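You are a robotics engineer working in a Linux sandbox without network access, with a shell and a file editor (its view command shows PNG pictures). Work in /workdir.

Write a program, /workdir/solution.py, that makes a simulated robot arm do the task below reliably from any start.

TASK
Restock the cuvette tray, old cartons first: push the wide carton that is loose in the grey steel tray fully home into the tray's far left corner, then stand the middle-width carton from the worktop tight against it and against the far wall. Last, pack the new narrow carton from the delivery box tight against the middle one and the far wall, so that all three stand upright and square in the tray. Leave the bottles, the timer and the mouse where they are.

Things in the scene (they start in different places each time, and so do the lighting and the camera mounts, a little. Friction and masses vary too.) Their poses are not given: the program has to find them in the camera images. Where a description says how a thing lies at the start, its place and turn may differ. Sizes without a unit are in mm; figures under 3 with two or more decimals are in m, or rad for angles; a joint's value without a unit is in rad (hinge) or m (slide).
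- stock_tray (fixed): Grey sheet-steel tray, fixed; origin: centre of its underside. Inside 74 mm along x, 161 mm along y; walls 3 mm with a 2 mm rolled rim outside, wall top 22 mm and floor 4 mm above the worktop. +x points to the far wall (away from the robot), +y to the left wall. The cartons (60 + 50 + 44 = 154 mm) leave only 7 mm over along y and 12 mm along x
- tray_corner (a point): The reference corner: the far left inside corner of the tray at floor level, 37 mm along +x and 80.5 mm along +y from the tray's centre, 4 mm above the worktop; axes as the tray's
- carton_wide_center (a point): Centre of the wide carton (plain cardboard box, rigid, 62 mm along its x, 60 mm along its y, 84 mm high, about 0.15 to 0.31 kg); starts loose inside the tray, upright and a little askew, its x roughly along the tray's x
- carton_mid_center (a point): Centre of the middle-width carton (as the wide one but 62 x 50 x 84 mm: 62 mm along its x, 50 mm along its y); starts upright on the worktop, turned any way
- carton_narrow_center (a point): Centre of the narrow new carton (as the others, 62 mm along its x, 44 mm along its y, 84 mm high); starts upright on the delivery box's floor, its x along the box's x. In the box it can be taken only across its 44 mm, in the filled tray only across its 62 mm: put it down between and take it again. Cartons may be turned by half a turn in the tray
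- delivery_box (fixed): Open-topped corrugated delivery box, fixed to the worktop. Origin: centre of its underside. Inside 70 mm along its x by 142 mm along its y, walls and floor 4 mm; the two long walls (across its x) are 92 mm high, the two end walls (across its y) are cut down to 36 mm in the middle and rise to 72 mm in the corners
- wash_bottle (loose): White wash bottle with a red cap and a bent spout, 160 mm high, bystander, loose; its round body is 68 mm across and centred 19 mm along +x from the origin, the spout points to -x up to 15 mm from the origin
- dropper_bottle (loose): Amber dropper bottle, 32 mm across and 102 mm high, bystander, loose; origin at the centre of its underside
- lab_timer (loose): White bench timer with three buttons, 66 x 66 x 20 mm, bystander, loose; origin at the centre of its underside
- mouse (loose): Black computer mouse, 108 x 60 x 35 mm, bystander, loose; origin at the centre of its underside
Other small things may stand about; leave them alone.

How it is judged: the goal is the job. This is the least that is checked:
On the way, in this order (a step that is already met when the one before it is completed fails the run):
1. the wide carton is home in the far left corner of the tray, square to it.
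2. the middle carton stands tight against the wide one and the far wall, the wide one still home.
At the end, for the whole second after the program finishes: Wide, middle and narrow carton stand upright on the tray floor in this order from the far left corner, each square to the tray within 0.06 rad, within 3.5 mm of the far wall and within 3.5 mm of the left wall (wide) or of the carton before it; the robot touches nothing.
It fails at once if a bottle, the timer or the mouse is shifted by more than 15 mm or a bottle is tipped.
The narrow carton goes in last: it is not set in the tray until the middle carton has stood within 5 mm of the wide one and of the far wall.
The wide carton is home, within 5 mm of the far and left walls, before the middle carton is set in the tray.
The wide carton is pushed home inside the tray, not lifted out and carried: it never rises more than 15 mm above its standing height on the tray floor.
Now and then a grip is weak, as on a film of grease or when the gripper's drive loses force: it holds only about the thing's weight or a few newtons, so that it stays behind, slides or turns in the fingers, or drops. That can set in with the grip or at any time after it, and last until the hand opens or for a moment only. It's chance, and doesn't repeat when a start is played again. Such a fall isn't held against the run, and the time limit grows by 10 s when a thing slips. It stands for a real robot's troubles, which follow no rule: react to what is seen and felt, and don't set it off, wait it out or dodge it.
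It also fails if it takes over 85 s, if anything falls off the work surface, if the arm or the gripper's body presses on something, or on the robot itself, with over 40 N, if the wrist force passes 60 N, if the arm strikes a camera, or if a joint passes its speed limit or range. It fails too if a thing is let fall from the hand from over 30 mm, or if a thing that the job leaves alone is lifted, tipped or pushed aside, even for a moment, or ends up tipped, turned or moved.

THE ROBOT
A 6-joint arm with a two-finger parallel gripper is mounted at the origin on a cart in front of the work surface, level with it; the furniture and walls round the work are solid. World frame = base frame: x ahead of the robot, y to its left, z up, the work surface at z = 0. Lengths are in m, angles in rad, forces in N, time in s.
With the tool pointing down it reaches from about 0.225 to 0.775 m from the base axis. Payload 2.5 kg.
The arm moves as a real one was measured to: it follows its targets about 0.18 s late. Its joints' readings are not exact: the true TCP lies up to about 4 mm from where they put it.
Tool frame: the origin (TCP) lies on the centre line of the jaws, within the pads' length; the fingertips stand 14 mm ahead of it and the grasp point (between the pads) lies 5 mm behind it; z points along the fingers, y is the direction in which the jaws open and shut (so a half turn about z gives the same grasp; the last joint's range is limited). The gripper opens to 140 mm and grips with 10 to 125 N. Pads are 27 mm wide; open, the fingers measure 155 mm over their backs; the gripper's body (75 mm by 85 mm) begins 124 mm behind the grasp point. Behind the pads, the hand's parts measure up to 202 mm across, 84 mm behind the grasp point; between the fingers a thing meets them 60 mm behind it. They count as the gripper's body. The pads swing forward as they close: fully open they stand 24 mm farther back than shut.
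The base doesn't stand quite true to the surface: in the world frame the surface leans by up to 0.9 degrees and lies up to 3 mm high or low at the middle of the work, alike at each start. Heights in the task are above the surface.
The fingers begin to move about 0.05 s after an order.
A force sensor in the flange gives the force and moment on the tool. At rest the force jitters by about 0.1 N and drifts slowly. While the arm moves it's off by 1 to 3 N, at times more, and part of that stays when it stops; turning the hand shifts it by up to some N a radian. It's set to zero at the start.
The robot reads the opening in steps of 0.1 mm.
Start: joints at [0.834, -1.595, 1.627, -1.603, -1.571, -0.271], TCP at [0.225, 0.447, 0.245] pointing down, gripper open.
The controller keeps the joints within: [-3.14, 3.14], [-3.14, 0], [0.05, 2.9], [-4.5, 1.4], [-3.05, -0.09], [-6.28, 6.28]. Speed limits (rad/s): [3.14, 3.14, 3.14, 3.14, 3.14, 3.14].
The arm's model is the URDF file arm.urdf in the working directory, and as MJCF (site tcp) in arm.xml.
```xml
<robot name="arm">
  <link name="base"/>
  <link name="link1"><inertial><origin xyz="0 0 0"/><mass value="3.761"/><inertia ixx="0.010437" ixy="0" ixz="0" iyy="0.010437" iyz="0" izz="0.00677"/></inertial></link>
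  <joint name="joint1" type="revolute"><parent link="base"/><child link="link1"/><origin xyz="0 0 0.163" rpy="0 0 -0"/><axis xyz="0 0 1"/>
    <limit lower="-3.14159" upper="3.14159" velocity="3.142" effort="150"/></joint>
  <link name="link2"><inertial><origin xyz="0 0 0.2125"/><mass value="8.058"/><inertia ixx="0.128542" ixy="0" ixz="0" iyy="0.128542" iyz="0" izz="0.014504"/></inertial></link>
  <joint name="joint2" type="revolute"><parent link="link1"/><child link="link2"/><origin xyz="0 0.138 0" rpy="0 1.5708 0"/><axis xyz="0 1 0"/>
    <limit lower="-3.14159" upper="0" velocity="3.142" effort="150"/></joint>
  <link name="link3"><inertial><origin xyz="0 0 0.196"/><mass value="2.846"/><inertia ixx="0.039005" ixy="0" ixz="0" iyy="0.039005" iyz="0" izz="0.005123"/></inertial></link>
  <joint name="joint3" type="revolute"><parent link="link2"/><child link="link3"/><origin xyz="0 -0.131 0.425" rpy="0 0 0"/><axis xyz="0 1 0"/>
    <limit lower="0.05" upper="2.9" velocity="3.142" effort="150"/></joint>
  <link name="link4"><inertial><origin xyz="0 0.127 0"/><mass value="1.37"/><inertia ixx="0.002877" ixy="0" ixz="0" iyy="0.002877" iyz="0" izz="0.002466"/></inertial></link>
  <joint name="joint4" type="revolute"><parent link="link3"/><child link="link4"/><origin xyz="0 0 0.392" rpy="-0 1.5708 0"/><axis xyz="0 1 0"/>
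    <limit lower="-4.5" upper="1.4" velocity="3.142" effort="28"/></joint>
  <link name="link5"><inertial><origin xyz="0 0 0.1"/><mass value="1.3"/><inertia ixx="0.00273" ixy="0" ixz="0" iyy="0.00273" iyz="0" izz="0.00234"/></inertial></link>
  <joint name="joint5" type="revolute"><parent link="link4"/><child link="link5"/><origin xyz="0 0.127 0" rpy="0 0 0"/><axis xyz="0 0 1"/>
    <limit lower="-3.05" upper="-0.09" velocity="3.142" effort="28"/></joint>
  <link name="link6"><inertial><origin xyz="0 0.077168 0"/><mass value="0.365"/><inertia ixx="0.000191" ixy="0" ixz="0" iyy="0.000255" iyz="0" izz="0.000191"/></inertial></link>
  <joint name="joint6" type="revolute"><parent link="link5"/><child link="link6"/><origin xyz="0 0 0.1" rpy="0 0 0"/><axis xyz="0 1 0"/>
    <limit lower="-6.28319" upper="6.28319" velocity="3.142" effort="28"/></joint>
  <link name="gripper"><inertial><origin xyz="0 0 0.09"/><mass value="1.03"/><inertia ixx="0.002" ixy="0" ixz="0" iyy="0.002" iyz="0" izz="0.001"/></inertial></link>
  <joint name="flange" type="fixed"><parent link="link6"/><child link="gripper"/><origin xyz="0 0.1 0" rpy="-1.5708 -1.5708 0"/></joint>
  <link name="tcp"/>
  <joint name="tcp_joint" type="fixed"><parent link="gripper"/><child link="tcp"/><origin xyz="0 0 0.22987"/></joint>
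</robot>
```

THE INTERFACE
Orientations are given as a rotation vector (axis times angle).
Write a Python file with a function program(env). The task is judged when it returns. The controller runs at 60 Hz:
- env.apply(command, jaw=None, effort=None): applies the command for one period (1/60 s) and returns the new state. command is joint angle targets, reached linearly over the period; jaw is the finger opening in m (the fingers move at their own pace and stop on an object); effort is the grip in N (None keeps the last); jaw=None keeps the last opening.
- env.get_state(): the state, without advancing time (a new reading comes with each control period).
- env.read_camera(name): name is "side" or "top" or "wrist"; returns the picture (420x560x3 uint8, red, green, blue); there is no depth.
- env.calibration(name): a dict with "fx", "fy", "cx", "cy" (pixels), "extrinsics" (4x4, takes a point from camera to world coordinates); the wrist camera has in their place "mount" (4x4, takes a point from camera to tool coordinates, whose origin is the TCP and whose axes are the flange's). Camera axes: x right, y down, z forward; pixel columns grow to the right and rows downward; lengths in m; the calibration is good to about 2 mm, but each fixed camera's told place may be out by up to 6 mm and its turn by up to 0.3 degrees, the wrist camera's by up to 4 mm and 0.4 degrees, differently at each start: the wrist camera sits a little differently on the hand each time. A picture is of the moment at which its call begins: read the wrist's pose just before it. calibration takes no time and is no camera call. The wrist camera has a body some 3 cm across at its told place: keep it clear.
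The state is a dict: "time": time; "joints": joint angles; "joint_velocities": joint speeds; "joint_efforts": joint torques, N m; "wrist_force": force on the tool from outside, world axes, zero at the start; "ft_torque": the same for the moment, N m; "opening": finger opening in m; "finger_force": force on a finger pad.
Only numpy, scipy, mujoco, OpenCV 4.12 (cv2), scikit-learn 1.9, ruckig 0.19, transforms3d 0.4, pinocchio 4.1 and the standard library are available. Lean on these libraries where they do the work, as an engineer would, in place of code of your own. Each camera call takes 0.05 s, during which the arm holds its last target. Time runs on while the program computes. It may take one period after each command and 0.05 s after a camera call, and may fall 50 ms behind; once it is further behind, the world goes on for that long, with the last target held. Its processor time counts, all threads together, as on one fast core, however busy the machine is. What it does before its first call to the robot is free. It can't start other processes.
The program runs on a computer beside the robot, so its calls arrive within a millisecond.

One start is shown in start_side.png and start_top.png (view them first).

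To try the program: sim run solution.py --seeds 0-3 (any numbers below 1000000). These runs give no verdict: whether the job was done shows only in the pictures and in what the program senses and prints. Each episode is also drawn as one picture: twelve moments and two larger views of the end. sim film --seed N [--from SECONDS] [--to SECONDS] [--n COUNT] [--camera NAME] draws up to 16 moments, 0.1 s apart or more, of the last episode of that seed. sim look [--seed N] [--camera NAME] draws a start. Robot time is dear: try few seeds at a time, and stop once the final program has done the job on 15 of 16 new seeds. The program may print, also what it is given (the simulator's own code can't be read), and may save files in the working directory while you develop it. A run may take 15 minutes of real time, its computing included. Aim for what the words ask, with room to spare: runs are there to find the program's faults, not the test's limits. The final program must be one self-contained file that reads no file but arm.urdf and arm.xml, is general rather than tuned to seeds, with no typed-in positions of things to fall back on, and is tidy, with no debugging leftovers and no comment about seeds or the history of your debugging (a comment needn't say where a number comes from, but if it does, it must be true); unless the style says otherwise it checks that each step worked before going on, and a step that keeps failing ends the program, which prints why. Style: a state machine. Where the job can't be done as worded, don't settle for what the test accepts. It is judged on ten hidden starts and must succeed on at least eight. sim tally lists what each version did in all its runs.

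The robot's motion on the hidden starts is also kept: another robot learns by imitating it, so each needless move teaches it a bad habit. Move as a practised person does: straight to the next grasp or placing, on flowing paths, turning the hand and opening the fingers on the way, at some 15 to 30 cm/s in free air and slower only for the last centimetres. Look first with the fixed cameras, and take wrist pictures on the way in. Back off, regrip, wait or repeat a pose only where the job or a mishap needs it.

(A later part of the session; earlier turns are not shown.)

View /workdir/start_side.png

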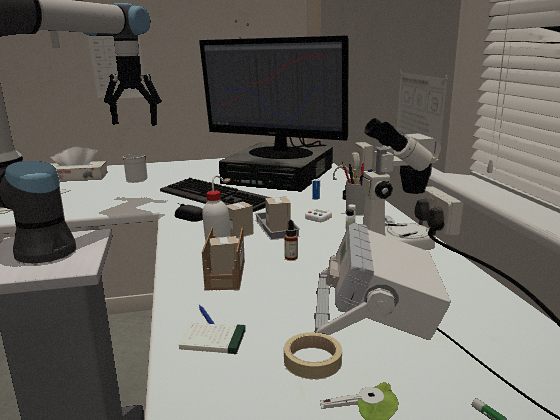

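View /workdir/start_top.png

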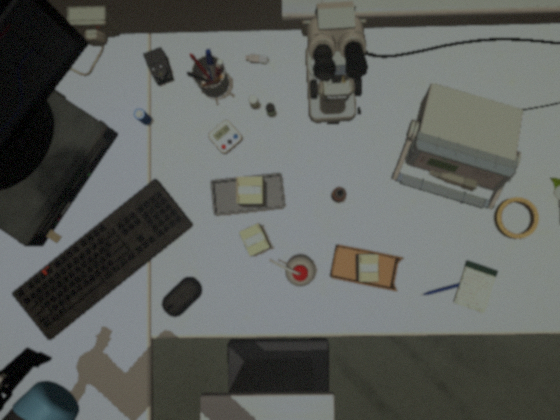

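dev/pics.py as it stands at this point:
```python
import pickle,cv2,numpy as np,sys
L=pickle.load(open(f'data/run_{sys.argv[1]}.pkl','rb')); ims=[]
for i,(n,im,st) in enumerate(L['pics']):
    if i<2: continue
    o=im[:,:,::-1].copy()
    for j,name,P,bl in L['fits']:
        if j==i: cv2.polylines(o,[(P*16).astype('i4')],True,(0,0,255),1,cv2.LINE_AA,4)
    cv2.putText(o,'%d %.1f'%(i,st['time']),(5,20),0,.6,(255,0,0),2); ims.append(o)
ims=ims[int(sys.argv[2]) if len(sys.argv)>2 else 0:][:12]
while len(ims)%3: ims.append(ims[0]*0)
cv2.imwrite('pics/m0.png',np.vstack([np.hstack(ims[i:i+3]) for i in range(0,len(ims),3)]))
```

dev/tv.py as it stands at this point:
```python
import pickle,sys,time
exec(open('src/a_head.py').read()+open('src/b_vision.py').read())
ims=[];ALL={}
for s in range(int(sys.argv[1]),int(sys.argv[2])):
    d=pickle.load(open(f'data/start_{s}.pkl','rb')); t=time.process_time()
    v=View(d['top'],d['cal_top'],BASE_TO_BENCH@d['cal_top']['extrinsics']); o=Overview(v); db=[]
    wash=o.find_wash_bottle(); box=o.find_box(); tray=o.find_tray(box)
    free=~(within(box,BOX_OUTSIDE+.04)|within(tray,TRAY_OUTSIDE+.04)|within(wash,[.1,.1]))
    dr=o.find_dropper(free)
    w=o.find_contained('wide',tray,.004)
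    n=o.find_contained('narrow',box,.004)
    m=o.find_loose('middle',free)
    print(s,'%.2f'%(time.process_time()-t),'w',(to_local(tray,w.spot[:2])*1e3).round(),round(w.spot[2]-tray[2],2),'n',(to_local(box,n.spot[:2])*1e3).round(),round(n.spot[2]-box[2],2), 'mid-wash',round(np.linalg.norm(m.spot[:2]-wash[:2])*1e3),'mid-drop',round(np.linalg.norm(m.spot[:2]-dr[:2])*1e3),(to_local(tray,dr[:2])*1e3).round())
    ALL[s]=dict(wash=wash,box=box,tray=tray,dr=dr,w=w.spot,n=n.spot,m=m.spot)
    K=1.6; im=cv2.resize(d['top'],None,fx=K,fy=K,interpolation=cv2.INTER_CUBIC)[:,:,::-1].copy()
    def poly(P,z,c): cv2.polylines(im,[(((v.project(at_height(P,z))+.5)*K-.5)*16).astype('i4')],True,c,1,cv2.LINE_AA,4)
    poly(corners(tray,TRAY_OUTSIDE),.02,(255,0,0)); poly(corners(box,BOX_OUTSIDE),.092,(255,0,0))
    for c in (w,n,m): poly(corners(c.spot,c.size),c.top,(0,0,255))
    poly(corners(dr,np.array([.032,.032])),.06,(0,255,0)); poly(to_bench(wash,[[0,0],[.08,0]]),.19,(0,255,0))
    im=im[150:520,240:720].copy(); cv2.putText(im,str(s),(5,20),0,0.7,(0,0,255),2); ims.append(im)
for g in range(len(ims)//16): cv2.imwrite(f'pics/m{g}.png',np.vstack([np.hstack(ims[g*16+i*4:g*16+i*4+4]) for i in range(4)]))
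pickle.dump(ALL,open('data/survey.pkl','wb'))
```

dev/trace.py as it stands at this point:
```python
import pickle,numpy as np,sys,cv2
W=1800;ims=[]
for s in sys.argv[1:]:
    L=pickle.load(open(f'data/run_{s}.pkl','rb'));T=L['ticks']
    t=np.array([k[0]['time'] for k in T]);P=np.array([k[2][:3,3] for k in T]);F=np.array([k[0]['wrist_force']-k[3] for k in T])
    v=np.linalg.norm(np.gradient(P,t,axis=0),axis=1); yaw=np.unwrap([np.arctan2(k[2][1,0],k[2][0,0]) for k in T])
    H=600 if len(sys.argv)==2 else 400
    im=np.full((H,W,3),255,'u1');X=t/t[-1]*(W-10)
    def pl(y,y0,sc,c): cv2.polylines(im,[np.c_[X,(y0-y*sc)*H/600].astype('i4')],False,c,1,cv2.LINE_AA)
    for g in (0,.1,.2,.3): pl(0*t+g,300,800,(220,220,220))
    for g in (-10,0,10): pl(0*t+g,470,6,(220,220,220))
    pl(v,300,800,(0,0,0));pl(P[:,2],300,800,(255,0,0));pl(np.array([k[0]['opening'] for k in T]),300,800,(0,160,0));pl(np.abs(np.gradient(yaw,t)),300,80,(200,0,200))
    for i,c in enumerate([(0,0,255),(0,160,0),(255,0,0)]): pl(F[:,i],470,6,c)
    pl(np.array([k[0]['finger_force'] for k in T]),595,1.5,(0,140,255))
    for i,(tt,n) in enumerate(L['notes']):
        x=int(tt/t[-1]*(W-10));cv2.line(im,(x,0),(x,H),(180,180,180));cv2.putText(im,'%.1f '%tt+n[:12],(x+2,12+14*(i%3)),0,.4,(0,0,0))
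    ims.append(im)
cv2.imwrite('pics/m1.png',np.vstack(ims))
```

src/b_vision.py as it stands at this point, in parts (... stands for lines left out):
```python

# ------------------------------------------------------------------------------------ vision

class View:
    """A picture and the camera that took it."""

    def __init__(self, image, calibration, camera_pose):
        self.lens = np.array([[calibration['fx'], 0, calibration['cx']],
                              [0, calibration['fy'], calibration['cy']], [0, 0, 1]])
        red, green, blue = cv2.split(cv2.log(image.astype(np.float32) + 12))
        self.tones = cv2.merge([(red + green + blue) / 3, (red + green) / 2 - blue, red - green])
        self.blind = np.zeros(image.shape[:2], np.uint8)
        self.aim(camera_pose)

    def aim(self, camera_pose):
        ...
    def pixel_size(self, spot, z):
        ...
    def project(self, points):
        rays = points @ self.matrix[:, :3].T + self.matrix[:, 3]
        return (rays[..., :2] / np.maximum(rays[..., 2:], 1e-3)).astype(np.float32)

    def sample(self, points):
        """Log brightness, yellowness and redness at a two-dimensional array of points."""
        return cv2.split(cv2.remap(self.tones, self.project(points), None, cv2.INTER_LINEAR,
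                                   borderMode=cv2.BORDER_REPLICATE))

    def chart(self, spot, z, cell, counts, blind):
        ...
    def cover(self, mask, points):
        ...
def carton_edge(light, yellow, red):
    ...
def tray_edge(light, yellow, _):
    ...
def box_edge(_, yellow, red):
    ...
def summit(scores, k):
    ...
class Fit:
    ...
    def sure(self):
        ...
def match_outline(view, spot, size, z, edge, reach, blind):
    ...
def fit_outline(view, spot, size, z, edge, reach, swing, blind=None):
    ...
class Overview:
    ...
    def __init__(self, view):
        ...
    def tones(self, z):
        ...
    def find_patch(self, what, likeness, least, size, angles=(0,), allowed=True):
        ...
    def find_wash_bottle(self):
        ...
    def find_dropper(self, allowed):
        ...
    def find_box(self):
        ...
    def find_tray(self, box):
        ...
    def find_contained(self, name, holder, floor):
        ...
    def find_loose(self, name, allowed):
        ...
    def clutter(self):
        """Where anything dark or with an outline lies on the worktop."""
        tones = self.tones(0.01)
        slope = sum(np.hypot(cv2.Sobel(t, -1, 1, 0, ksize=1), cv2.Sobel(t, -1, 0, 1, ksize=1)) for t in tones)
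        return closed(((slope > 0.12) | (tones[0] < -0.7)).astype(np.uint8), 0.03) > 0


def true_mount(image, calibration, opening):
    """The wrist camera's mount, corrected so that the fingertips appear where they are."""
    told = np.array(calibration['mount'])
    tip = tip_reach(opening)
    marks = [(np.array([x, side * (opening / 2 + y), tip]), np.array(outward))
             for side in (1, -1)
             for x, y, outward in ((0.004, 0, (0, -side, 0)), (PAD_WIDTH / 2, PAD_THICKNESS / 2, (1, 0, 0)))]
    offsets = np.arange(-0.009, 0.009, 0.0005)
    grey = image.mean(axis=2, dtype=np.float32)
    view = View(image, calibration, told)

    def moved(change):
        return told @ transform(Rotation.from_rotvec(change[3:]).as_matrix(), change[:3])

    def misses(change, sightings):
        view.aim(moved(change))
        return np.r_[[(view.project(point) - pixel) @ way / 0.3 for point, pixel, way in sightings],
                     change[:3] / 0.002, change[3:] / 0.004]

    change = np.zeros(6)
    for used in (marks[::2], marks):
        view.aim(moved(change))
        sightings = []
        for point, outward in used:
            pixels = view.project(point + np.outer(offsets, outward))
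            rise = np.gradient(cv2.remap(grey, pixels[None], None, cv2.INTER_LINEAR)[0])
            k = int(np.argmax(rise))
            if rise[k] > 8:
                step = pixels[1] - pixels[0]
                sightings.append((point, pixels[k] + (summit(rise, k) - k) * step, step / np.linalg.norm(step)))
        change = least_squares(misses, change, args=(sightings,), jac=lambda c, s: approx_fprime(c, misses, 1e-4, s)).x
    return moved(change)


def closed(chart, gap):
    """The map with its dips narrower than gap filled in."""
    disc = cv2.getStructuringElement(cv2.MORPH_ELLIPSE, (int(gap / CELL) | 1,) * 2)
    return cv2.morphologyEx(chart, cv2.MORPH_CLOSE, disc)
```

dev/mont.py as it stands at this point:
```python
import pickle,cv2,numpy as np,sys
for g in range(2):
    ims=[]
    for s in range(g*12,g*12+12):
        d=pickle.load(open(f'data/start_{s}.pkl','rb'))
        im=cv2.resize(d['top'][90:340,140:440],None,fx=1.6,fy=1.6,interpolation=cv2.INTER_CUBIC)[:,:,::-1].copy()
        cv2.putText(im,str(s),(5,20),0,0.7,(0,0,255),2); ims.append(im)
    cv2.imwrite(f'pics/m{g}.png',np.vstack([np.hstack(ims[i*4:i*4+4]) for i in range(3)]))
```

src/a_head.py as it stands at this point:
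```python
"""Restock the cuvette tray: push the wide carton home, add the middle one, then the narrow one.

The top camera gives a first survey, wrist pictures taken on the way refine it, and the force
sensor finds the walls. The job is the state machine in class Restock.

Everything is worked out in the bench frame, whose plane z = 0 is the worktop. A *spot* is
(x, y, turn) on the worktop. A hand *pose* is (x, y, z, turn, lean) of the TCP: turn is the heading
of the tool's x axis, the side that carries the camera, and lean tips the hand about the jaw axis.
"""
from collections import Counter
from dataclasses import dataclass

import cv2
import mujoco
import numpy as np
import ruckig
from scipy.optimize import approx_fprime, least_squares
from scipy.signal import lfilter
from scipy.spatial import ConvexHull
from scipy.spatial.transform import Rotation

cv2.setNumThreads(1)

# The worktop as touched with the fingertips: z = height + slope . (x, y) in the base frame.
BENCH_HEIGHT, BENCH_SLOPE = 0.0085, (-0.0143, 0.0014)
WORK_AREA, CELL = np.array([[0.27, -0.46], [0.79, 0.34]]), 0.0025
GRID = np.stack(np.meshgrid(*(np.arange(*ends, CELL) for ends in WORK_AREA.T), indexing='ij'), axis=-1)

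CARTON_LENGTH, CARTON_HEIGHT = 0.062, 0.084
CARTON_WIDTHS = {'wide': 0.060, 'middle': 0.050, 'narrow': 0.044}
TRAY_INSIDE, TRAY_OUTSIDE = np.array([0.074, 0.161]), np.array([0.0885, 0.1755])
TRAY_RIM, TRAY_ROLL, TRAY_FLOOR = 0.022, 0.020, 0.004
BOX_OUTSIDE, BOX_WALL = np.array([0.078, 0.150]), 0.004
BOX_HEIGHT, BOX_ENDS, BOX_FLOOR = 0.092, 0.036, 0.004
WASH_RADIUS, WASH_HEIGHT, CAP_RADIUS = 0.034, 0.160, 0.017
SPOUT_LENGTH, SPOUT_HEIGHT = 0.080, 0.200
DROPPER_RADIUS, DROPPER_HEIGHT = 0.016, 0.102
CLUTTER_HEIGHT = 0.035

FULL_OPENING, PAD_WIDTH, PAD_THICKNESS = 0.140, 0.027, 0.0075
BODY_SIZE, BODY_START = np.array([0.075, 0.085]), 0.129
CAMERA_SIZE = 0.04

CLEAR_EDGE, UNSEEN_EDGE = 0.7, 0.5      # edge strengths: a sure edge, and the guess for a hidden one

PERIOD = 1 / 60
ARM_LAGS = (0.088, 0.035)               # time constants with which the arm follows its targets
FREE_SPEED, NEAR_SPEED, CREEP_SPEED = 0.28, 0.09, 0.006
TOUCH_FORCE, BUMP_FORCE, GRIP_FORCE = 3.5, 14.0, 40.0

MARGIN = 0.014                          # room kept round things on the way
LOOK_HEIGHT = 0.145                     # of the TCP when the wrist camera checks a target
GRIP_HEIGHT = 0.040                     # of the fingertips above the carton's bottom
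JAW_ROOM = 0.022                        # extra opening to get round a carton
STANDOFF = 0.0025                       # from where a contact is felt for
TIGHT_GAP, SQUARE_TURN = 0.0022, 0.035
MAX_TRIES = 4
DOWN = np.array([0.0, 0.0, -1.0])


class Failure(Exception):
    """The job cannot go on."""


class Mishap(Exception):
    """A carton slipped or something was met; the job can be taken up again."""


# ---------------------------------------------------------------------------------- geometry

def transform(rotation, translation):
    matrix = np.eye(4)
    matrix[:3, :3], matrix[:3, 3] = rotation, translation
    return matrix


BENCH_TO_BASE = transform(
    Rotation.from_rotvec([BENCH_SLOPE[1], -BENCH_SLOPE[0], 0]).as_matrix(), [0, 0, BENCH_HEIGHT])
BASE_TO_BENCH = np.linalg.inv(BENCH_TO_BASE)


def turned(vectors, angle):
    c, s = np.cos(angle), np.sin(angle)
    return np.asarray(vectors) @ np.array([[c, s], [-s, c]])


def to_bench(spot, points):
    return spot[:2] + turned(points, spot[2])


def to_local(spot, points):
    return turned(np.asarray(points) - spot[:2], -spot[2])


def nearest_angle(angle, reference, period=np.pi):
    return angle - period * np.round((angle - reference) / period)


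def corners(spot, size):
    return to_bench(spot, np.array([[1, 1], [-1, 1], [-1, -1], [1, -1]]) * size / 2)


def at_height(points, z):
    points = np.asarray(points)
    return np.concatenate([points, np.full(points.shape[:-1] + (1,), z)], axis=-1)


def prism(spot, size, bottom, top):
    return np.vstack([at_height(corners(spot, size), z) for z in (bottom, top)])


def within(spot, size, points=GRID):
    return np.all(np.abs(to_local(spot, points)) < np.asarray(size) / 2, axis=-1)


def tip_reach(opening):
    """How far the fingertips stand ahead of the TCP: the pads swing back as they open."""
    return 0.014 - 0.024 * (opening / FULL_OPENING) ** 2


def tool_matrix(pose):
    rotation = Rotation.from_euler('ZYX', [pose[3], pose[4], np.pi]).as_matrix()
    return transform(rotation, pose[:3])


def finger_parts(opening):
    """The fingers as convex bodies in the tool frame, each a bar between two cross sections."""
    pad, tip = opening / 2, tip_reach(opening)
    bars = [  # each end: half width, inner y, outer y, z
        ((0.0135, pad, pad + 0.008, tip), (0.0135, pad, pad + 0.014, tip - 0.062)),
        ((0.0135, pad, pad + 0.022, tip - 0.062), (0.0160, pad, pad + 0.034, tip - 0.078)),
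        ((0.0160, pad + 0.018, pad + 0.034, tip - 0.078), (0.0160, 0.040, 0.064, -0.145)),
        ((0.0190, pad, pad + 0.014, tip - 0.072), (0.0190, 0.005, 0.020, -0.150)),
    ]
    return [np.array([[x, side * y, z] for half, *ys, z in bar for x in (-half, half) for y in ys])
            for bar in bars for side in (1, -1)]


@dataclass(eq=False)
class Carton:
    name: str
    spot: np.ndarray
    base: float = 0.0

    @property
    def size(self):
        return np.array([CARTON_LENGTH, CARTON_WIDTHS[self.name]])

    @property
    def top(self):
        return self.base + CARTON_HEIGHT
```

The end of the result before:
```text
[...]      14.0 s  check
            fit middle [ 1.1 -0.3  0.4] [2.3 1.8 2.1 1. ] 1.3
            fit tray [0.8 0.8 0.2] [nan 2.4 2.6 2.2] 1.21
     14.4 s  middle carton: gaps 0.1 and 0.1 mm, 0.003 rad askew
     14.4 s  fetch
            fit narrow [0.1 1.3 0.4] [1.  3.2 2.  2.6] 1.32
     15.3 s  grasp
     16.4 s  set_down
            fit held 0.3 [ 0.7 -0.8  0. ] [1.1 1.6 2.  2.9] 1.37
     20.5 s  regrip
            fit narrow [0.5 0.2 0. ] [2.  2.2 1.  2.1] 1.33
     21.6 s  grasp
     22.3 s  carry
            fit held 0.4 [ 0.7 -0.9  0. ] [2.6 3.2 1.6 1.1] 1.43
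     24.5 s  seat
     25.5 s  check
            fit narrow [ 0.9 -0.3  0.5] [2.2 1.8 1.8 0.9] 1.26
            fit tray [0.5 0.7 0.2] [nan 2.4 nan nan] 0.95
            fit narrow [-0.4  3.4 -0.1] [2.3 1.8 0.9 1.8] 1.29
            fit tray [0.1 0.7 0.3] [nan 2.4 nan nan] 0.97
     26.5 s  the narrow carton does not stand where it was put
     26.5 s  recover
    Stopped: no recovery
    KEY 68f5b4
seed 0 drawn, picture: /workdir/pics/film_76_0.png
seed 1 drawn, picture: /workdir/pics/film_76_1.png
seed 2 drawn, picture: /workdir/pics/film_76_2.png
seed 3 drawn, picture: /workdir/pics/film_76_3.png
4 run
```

```bash
cd /workdir; python dev/pics.py 0; cp pics/m0.png pics/m2.png; python dev/pics.py 3 1;  python dev/trace.py 1 2 3
```

View /workdir/pics/m2.png

View /workdir/pics/m0.png

View /workdir/pics/m1.png

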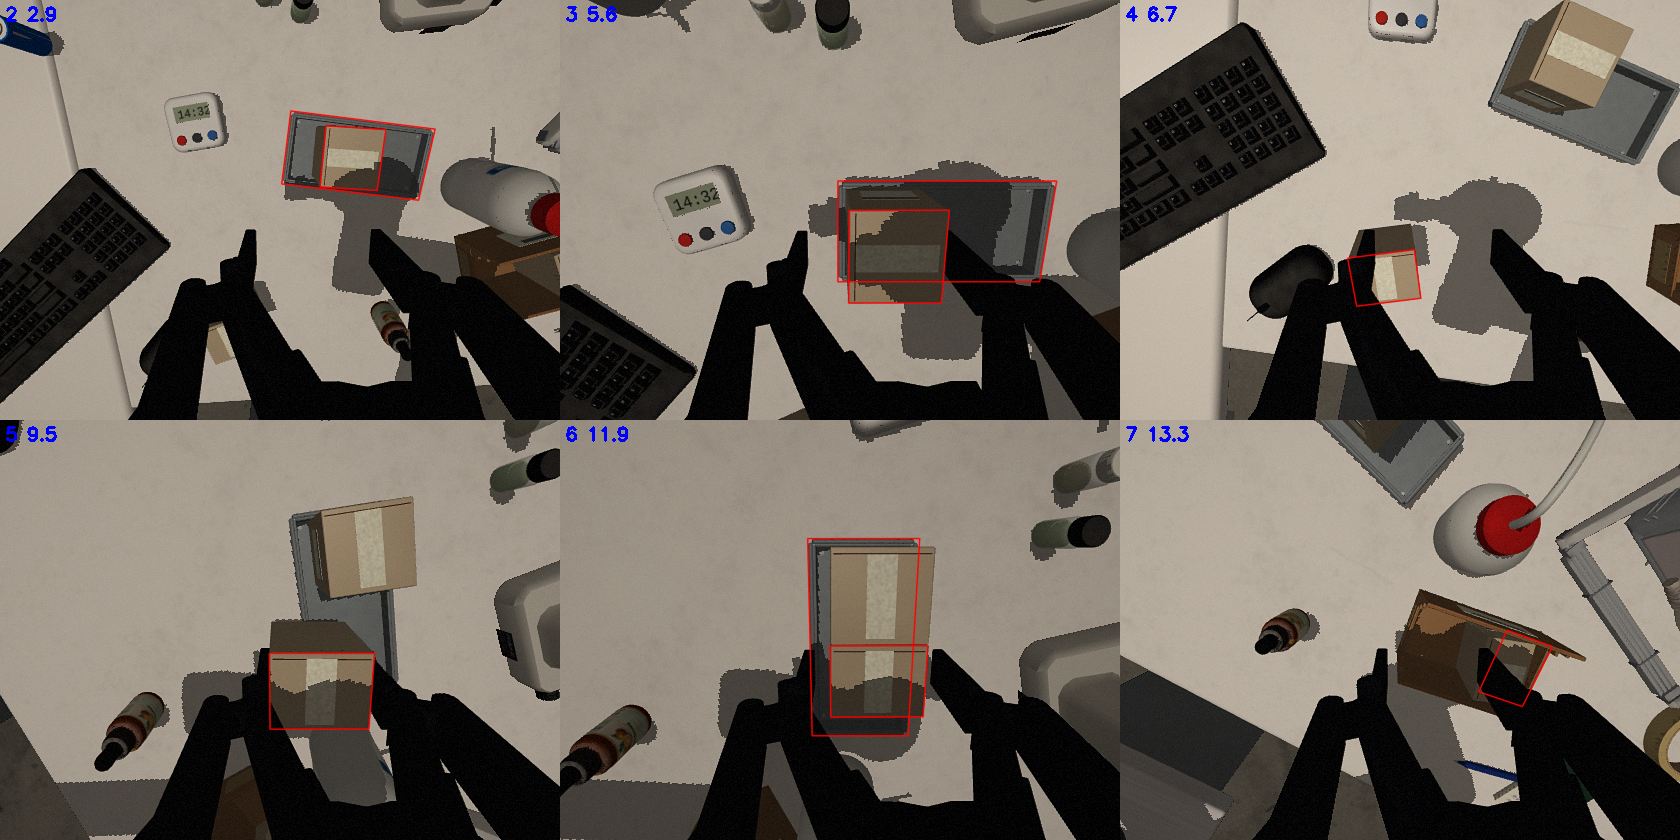

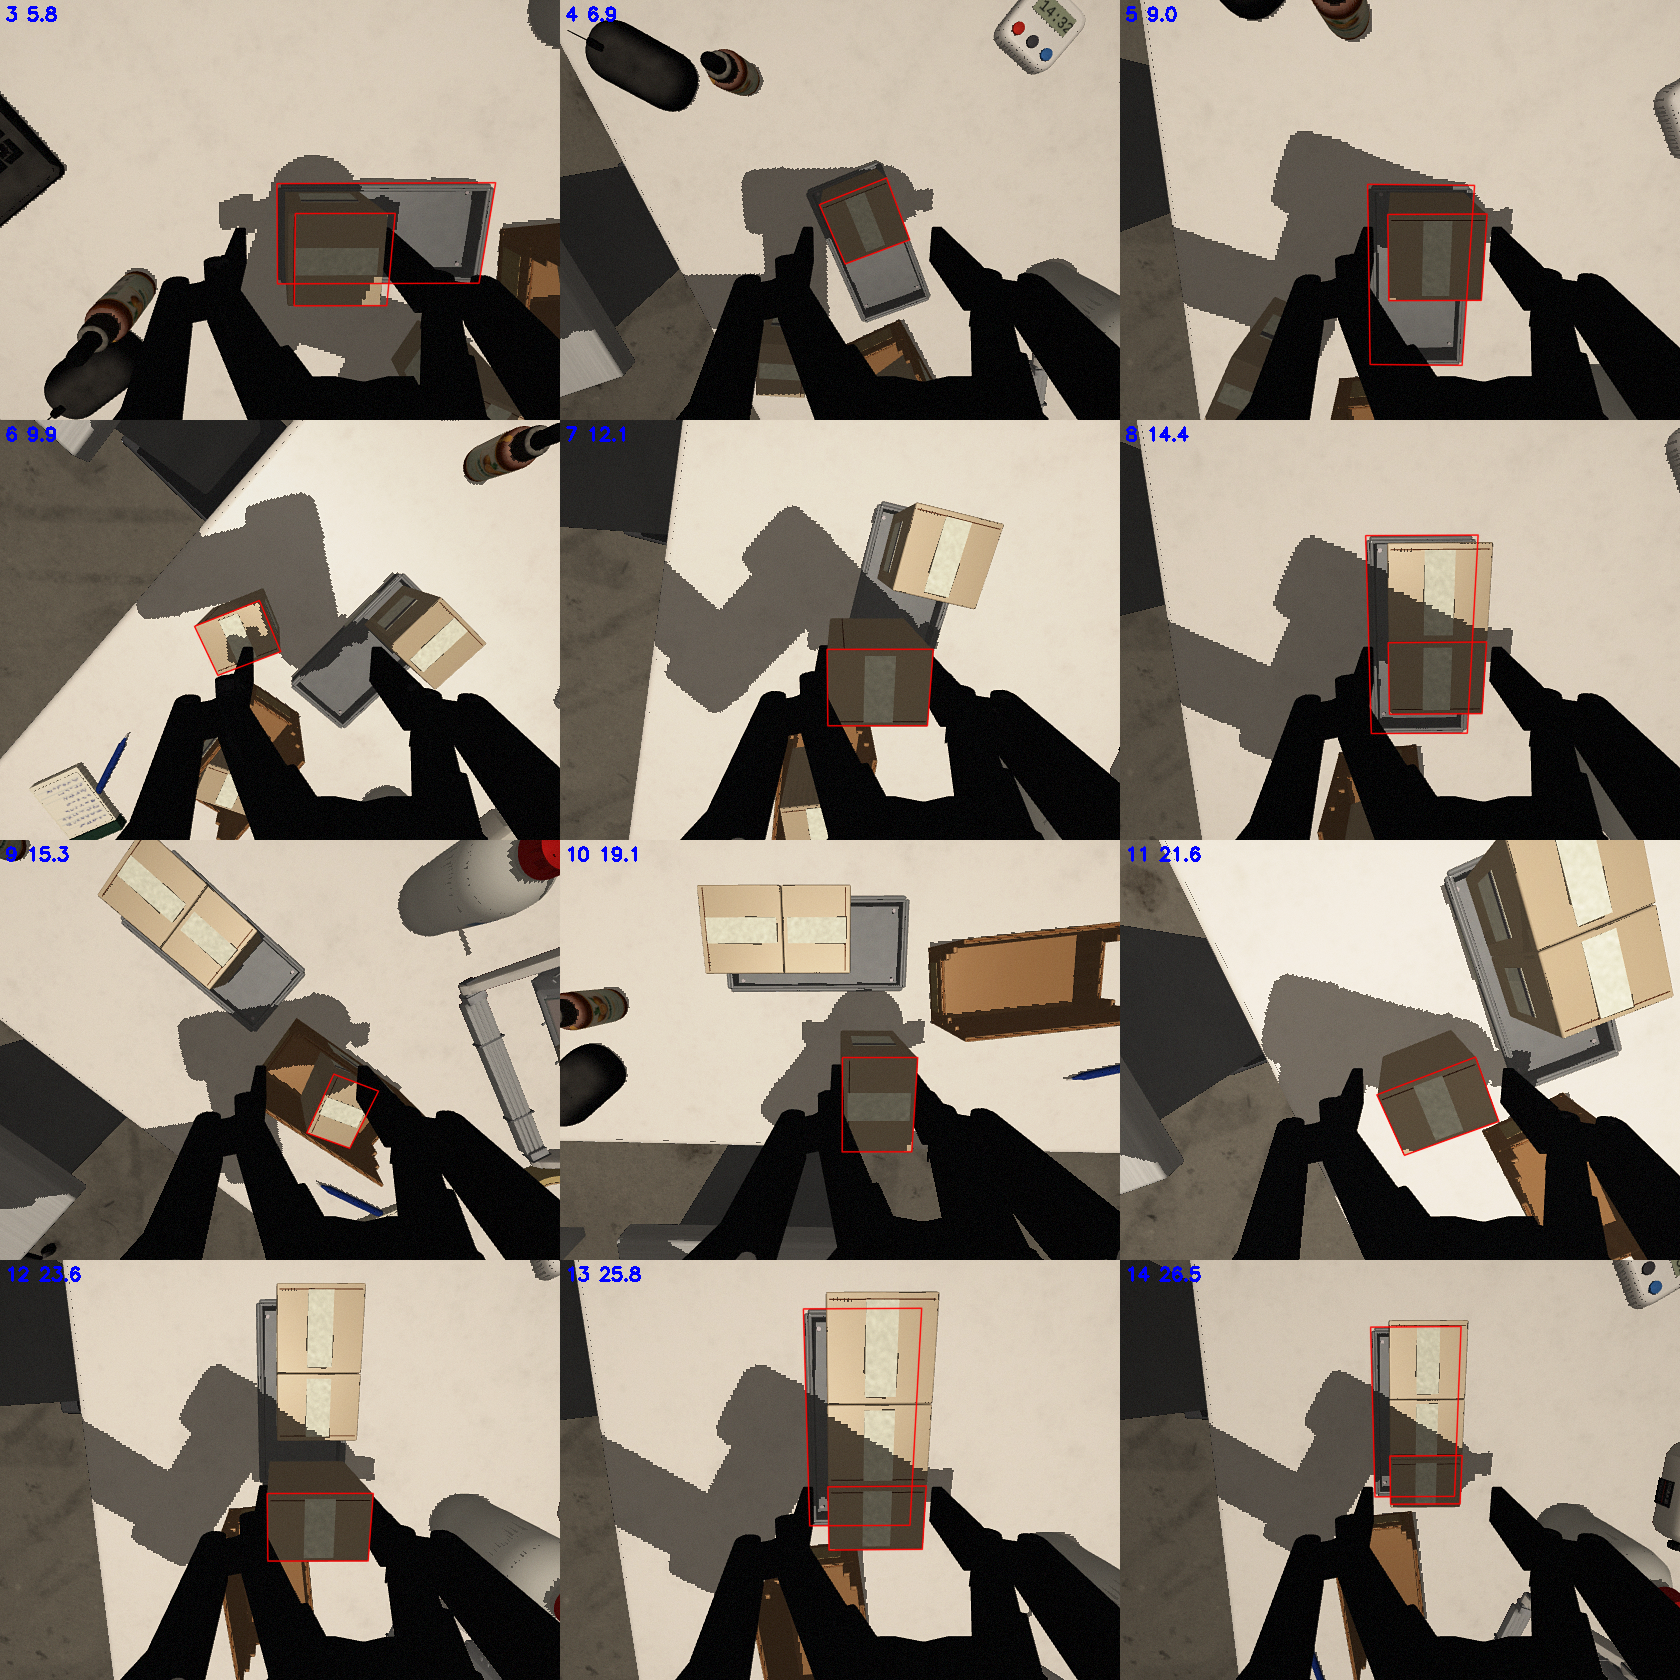

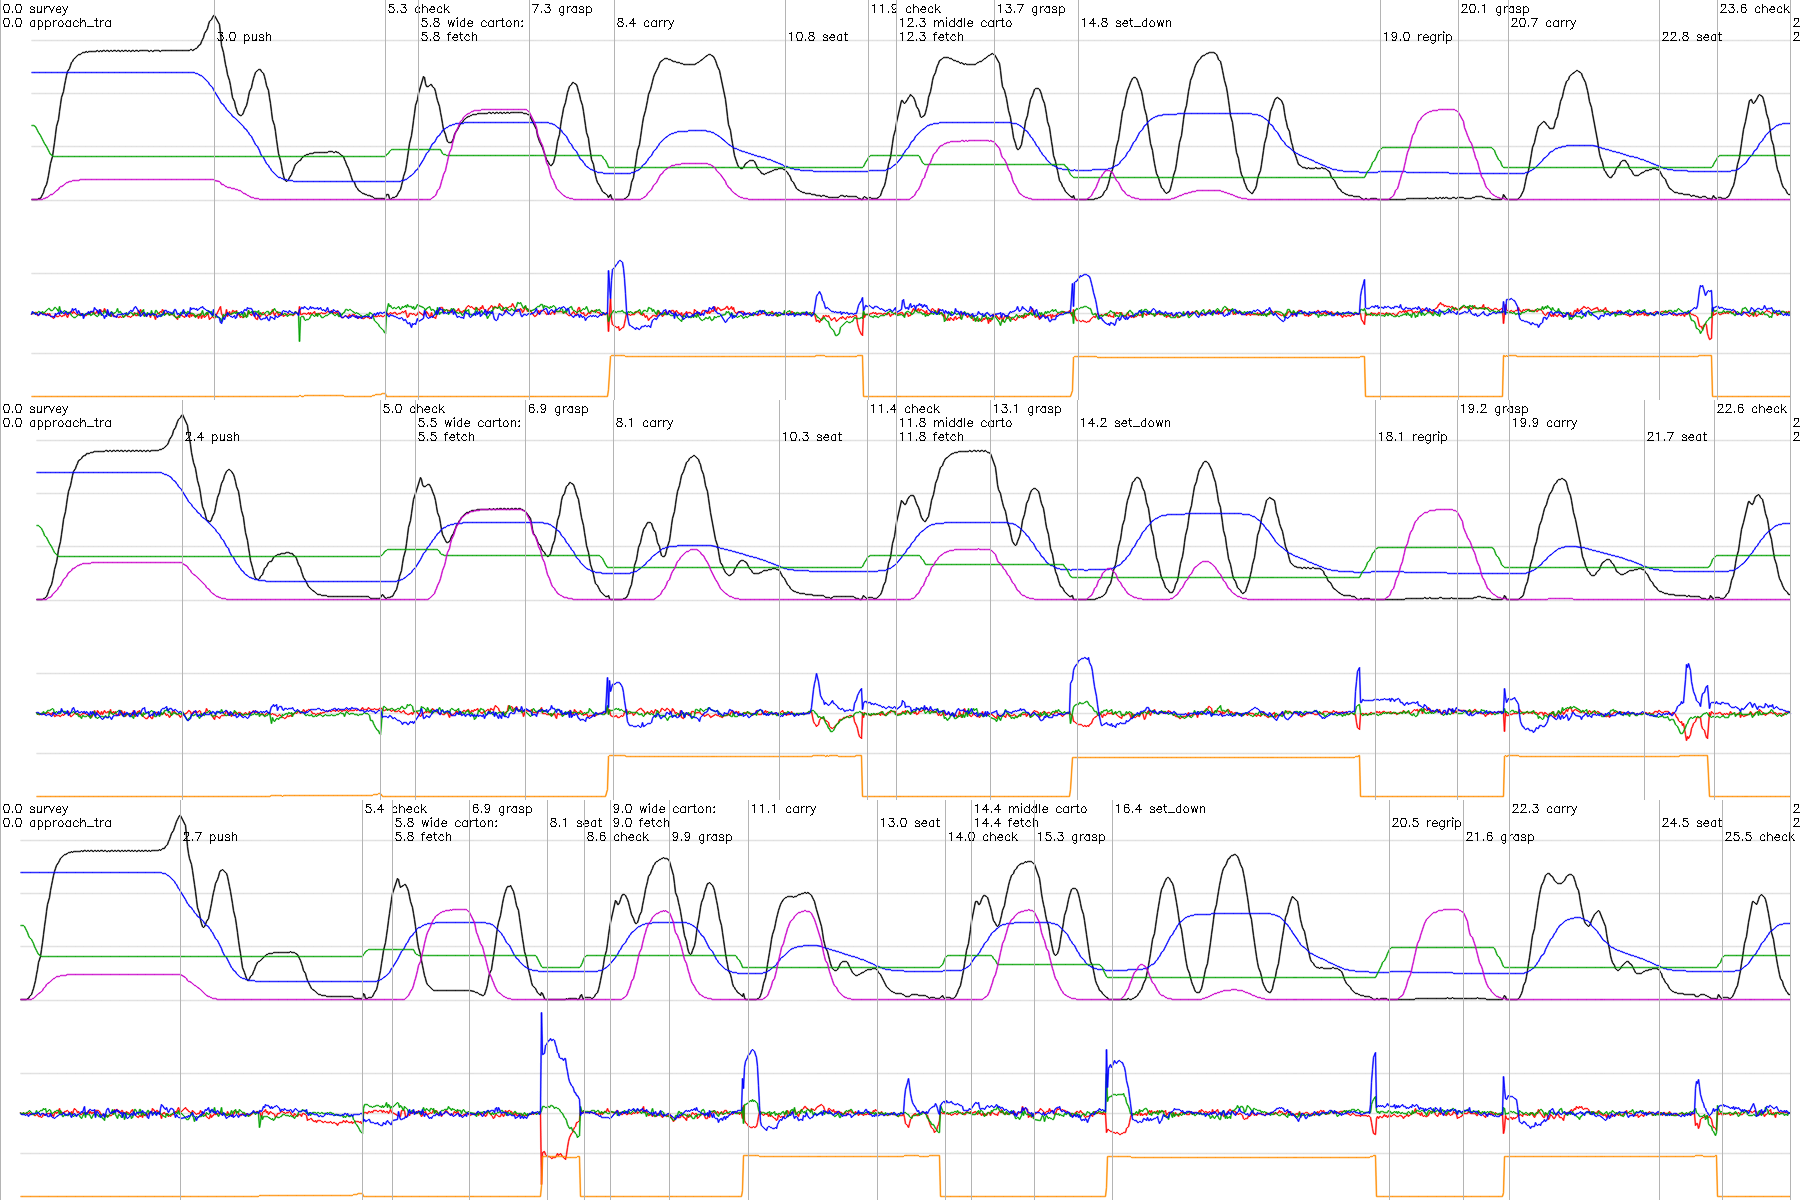

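```bash
cd /workdir; cat > dev/tm.py <<'E'
import pickle,sys,time
exec(open('src/a_head.py').read()+open('src/b_vision.py').read())
np.set_printoptions(precision=2,suppress=True,linewidth=200)
ims=[]
for s in (0,1,2,3,6):
    L=pickle.load(open(f'data/run_{s}.pkl','rb')); cal=L['job']['lens']; M=L['job']['mount']; told=cal['mount']
    d=np.linalg.inv(told)@M
    print(s,'change',d[:3,3]*1e3,Rotation.from_matrix(d[:3,:3]).as_rotvec()*57.3,cal['fx'])
    j=[f[0] for f in L['fits'] if f[1].startswith('held')][0]
    row=[]
    for idx in (1,j):
        n,im,st=L['pics'][idx]; w=st['opening']; v=View(im,cal,M); K=6; print('   opening',w)
        for side in (-1,1):
            tip=tip_reach(w); P=np.array([[-.0135,side*w/2,tip],[.0135,side*w/2,tip],[.0135,side*(w/2+.0075),tip],[.0135,side*(w/2+.0075),tip-.03]])
            px=v.project(P); c=px[1].astype(int)-[35,20]
            o=cv2.resize(im[c[1]:c[1]+60,c[0]:c[0]+70,::-1],None,fx=K,fy=K,interpolation=cv2.INTER_NEAREST)
            cv2.polylines(o,[(((px-c+.5)*K-.5)*16).astype('i4')],False,(0,0,255),1,cv2.LINE_AA,4); row.append(o)
    ims.append(np.hstack(row))
cv2.imwrite('pics/m0.png',np.vstack(ims))
E
python dev/tm.py
```

View /workdir/pics/m0.png

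```text
0 change [-0.24 -2.49 -2.83] [0.1  0.03 0.07] 317.3973396244567
   opening 0.13994399999999999
   opening 0.061152
1 change [ 2.27 -1.5  -0.82] [0.07 0.14 0.11] 317.3973396244567
   opening 0.13994399999999999
   opening 0.061152
2 change [-0.81 -2.21 -1.66] [ 0.1  -0.04 -0.18] 317.3973396244567
   opening 0.13994399999999999
   opening 0.061152
3 change [ 0.43 -0.62 -2.08] [0.02 0.05 0.03] 317.3973396244567
   opening 0.13994399999999999
   opening 0.061152
6 change [-0.4  -1.38 -1.44] [ 0.06 -0.01 -0.1 ] 317.3973396244567
   opening 0.13994399999999999
   opening 0.061152
```

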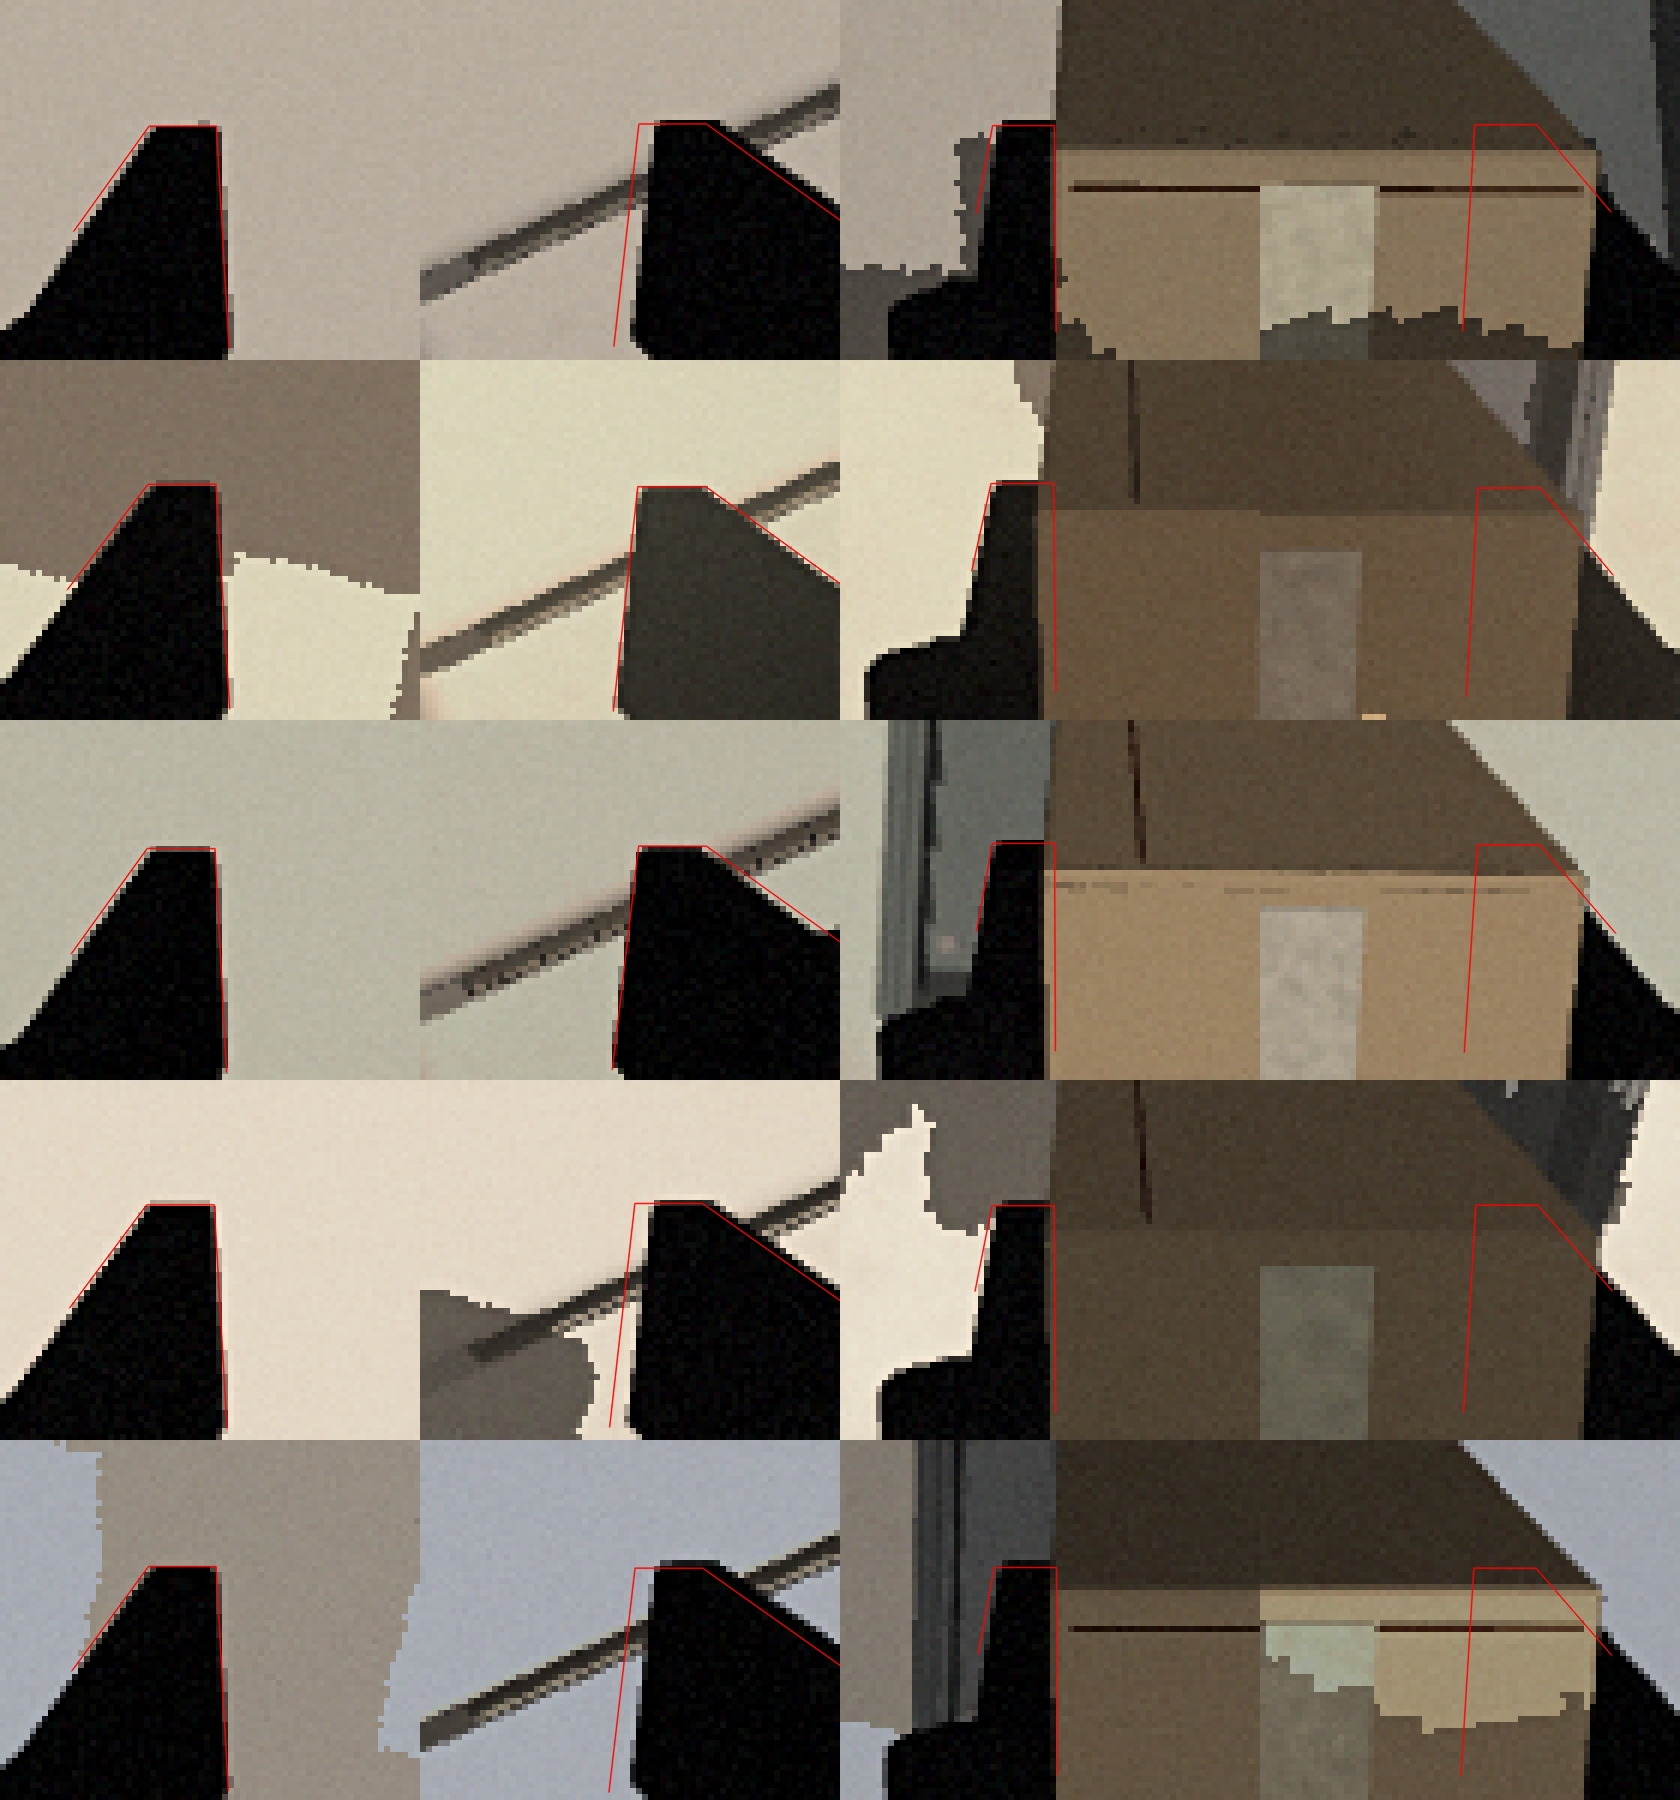

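```bash
cd /workdir; python - <<'E'
s=open('src/b_vision.py').read()
a=s.index('def true_mount'); b=s.index('def closed')
s=s[:a]+'''def true_mount(image, calibration, opening):
    """The wrist camera's mount, corrected so that the fingertips appear where they are."""
    told = np.array(calibration['mount'])
    view = View(image, calibration, told)
    grey = image.mean(axis=2, dtype=np.float32)
    pad, tip = opening / 2, tip_reach(opening)
    inner = [([x, side * pad, tip], [0, -side, 0]) for side in (1, -1) for x in np.linspace(-0.006, 0.01, 9)]
    front = [([PAD_WIDTH / 2, side * (pad + y), tip], [1, 0, 0]) for side in (1, -1) for y in (0.002, 0.004, 0.006)]

    def moved(change):
        return told @ transform(Rotation.from_rotvec(change[3:] / 500).as_matrix(), change[:3] / 1000)

    def misses(change, points, pixels, ways):
        view.aim(moved(change))
        return np.r_[((view.project(points) - pixels) * ways).sum(axis=1) / 0.5, change / 2]

    change = np.zeros(6)
    for marks in (inner, inner + front, inner + front):
        view.aim(moved(change))
        points, outward = np.array(marks).transpose(1, 0, 2)
        lines = view.project(points[:, None] + np.arange(-0.008, 0.008, 0.0005)[:, None] * outward[:, None])
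        greys = cv2.remap(grey, lines, None, cv2.INTER_LINEAR)
        rises = np.gradient(greys, axis=1) * (greys < greys.min(axis=1, keepdims=True) + 0.9 * np.ptp(greys, axis=1, keepdims=True) + 99)
        places = np.array([summit(rise, int(np.argmax(rise))) for rise in rises])
        steps = (lines[:, -1] - lines[:, 0]) / (lines.shape[1] - 1)
        seen = rises.max(axis=1) > 8
        sightings = [points, lines[:, 0] + places[:, None] * steps, steps / np.linalg.norm(steps, axis=1)[:, None]]
        change = least_squares(misses, change, loss='soft_l1', args=[part[seen] for part in sightings]).x
    return moved(change)


'''.replace(" * (greys < greys.min(axis=1, keepdims=True) + 0.9 * np.ptp(greys, axis=1, keepdims=True) + 99)","")+s[b:]
s=s.replace("return (rays[..., :2] / np.maximum(rays[..., 2:], 1e-3)).astype(np.float32)","return rays[..., :2] / np.maximum(rays[..., 2:], 1e-3)")
s=s.replace("cv2.remap(self.tones, self.project(points), None","cv2.remap(self.tones, np.float32(self.project(points)), None").replace("cv2.remap(grey, lines, None","cv2.remap(grey, np.float32(lines), None")
s=s.replace("cv2.log(image.astype(np.float32) + 12))","cv2.log(smooth.astype(np.float32) + 12))").replace("        red, green, blue = cv2.split(","        smooth = cv2.morphologyEx(image, cv2.MORPH_CLOSE, np.ones((crease, crease)))\n        red, green, blue = cv2.split(")
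s=s.replace("def __init__(self, image, calibration, camera_pose):","def __init__(self, image, calibration, camera_pose, crease=1):").replace('"""A picture and the camera that took it."""','"""A picture and the camera that took it. Dark lines thinner than crease pixels are wiped out."""')
open('src/b_vision.py','w').write(s)
E
sed -i 's/approx_fprime, //' src/a_head.py
cat > dev/tm2.py <<'E'
import pickle,sys,time
exec(open('src/a_head.py').read()+open('src/b_vision.py').read())
np.set_printoptions(precision=2,suppress=True,linewidth=200)
R=[]
for s in range(64):
    d=pickle.load(open(f'data/start_{s}.pkl','rb')); t=time.process_time(); M=true_mount(d['wrist'],d['cal_wrist'],d['state']['opening']); t=time.process_time()-t
    told=d['cal_wrist']['mount']
    p=(told@np.linalg.inv(M)@[0,0,0,1])[:3]; R.append(np.r_[-p*1e3,Rotation.from_matrix((np.linalg.inv(told)@M)[:3,:3]).as_rotvec()[2]*57.3])
R=np.array(R); print(t,R.mean(0),R.std(0),R.min(0),R.max(0))
for s in (0,1,2,3,6):
    L=pickle.load(open(f'data/run_{s}.pkl','rb')); cal=L['job']['lens']; M=true_mount(L['pics'][1][1],cal,.139944)
    js=[f[0] for f in L['fits'] if f[1].startswith('held')]
    for j,(size,turn,w) in zip(js,[([.062,.05],np.pi/2,.062),([.062,.044],0,.044),([.062,.044],np.pi/2,.062)]):
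      out=[]
      for cr in (1,3):
        v=View(L['pics'][j][1],cal,tool_matrix([0,0,.04+tip_reach(w),0,0])@M,cr); sags=np.arange(-.006,.012,.001)
        F=[match_outline(v,np.array([0,0,turn]),np.array(size),.084-g,carton_edge,.008,v.blind) for g in sags]; k=np.argmax([f.score for f in F])
        out+=[round(sags[k]*1e3),F[k].spot[:2]*1e3,round(float(F[k].score),2)]
      print(s,*out)
E
python dev/tm2.py
```

```text
0.02136849899999982 [ 0.07  0.19 -0.91 -0.03] [1.91 1.55 1.83 0.14] [-3.57 -3.35 -4.55 -0.29] [3.48 3.71 2.53 0.21]
0 3 [-1.12 -0.51] 1.57 3 [-1.13 -0.55] 1.53
1 4 [-1.43 -0.22] 1.5 5 [-1.94 -0.43] 1.47
1 3 [-0.51 -0.07] 1.52 3 [-0.56 -0.13] 1.48
1 3 [-1.28 -0.16] 1.54 4 [-1.8  -0.35] 1.51
2 5 [-1.87 -0.44] 1.63 5 [-1.92 -0.47] 1.57
2 4 [-0.15 -0.2 ] 1.61 4 [-0.16 -0.2 ] 1.56
2 3 [-1.45 -0.21] 1.62 4 [-1.95 -0.41] 1.58
3 4 [-1.81 -0.57] 1.43 4 [-1.83 -0.56] 1.38
3 3 [-0.58 -0.37] 1.37 4 [-1.23 -0.56] 1.31
3 3 [-0.66 -0.43] 1.44 3 [-0.72 -0.5 ] 1.41
6 4 [-1.48 -0.48] 1.62 2 [-0.66 -0.11] 1.6
```

```bash
cd /workdir; cat > dev/tm3.py <<'E'
import pickle,sys,time
exec(open('src/a_head.py').read()+open('src/b_vision.py').read())
exec(open('dev/kin.py').read().split('class A')[0].replace('M=mujoco','MM=mujoco').replace('(M,','(MM,').replace('MjData(M)','MjData(MM)'))
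np.set_printoptions(precision=1,suppress=True,linewidth=200)
for s in (0,1,2,3,6):
    L=pickle.load(open(f'data/run_{s}.pkl','rb')); cal=L['job']['lens']; M=true_mount(L['pics'][1][1],cal,.139944)
    for j,name,P,bl in L['fits']:
        if name.startswith('held'): continue
        n,im,st=L['pics'][j]; T=BASE_TO_BENCH@fk(st['joints']); v=View(im,cal,T@M,3); v.blind=bl
        if name=='tray': size,z,e=TRAY_OUTSIDE,.02,tray_edge
        else: size,e=np.array([.062,CARTON_WIDTHS[name]]),carton_edge; z=.088
        if name=='middle' and st['time']<10.5 or name=='narrow' and 18<st['time']<21.7: z=.084
        H=np.linalg.inv(v.matrix@np.array([[1,0,0],[0,1,0],[0,0,z],[0,0,1]])); q=np.c_[P,np.ones(4)]@H.T; q=q[:,:2]/q[:,2:]
        spot=np.r_[q.mean(0),np.arctan2(*(q[0]-q[1])[::-1])]
        f=fit_outline(v,spot,size,z,e,.006,.03)
        if not np.all(f.sides>1.2): continue
        ds=np.arange(-.003,.003,.00025); out=[]
        for ax in (0,1):
            sc=[match_outline(v,f.spot,size+np.eye(2)[ax]*d,z,e,.002,bl).score for d in ds]; out.append(ds[np.argmax(sc)]*1e3)
        print(s,name,round(st['time'],1),'depth',round((v.eye[2]-z)*1e3),np.array(out),f.spot*[1e3,1e3,57.3])
E
python dev/tm3.py | sort -s -k2,2
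```

```text
1 middle 7.3 depth 270 [ 0.3 -0.5] [468.6  29.8  47.2]
2 middle 6.9 depth 271 [-0.5 -0.7] [636.7 -98.7  20.6]
6 middle 7.0 depth 268 [-0.2 -0.7] [ 662.1 -115.5   20.6]
1 narrow 13.7 depth 266 [-1.  -0.7] [ 492.2 -240.1   28.4]
1 narrow 20.1 depth 175 [-0.5 -0.7] [581.1 -69.2  10.4]
2 narrow 13.1 depth 267 [-0.2 -0.5] [ 401.3 -216.9   22.6]
2 narrow 19.2 depth 176 [-0.7 -1. ] [ 491.3 -119.6   -9.1]
0 tray 2.9 depth 392 [-2.2 -2.2] [657.3 -79.1 -11.5]
1 tray 3.0 depth 392 [-1.   1.5] [688.6 -28.3   9.4]
3 tray 2.7 depth 391 [-0.7 -2. ] [510.4 -93.2   1.2]
6 tray 2.3 depth 395 [-0.7 -1.5] [515.8  46.  -11.1]
0 wide 2.9 depth 324 [-1.5 -1. ] [663.  -58.1  -7.9]
0 wide 5.6 depth 182 [-0.5  1.3] [674.7 -30.5 -11.5]
1 wide 3.0 depth 324 [-0.7 -1. ] [691.6 -43.3   8.7]
1 wide 5.8 depth 182 [-0.5 -0.5] [687.8  21.9   9.4]
2 wide 2.4 depth 325 [-1. -1.] [545.8  49.  -16. ]
2 wide 5.5 depth 183 [-0.5 -0.2] [557.7  91.3 -10.1]
3 wide 2.7 depth 323 [-0.7 -1.2] [ 509.9 -106.4   -3.7]
6 wide 2.3 depth 327 [-0.7 -1.2] [515.   42.   -9.8]
6 wide 5.5 depth 217 [-0.7 -1. ] [532.7  94.8 -11.4]
```

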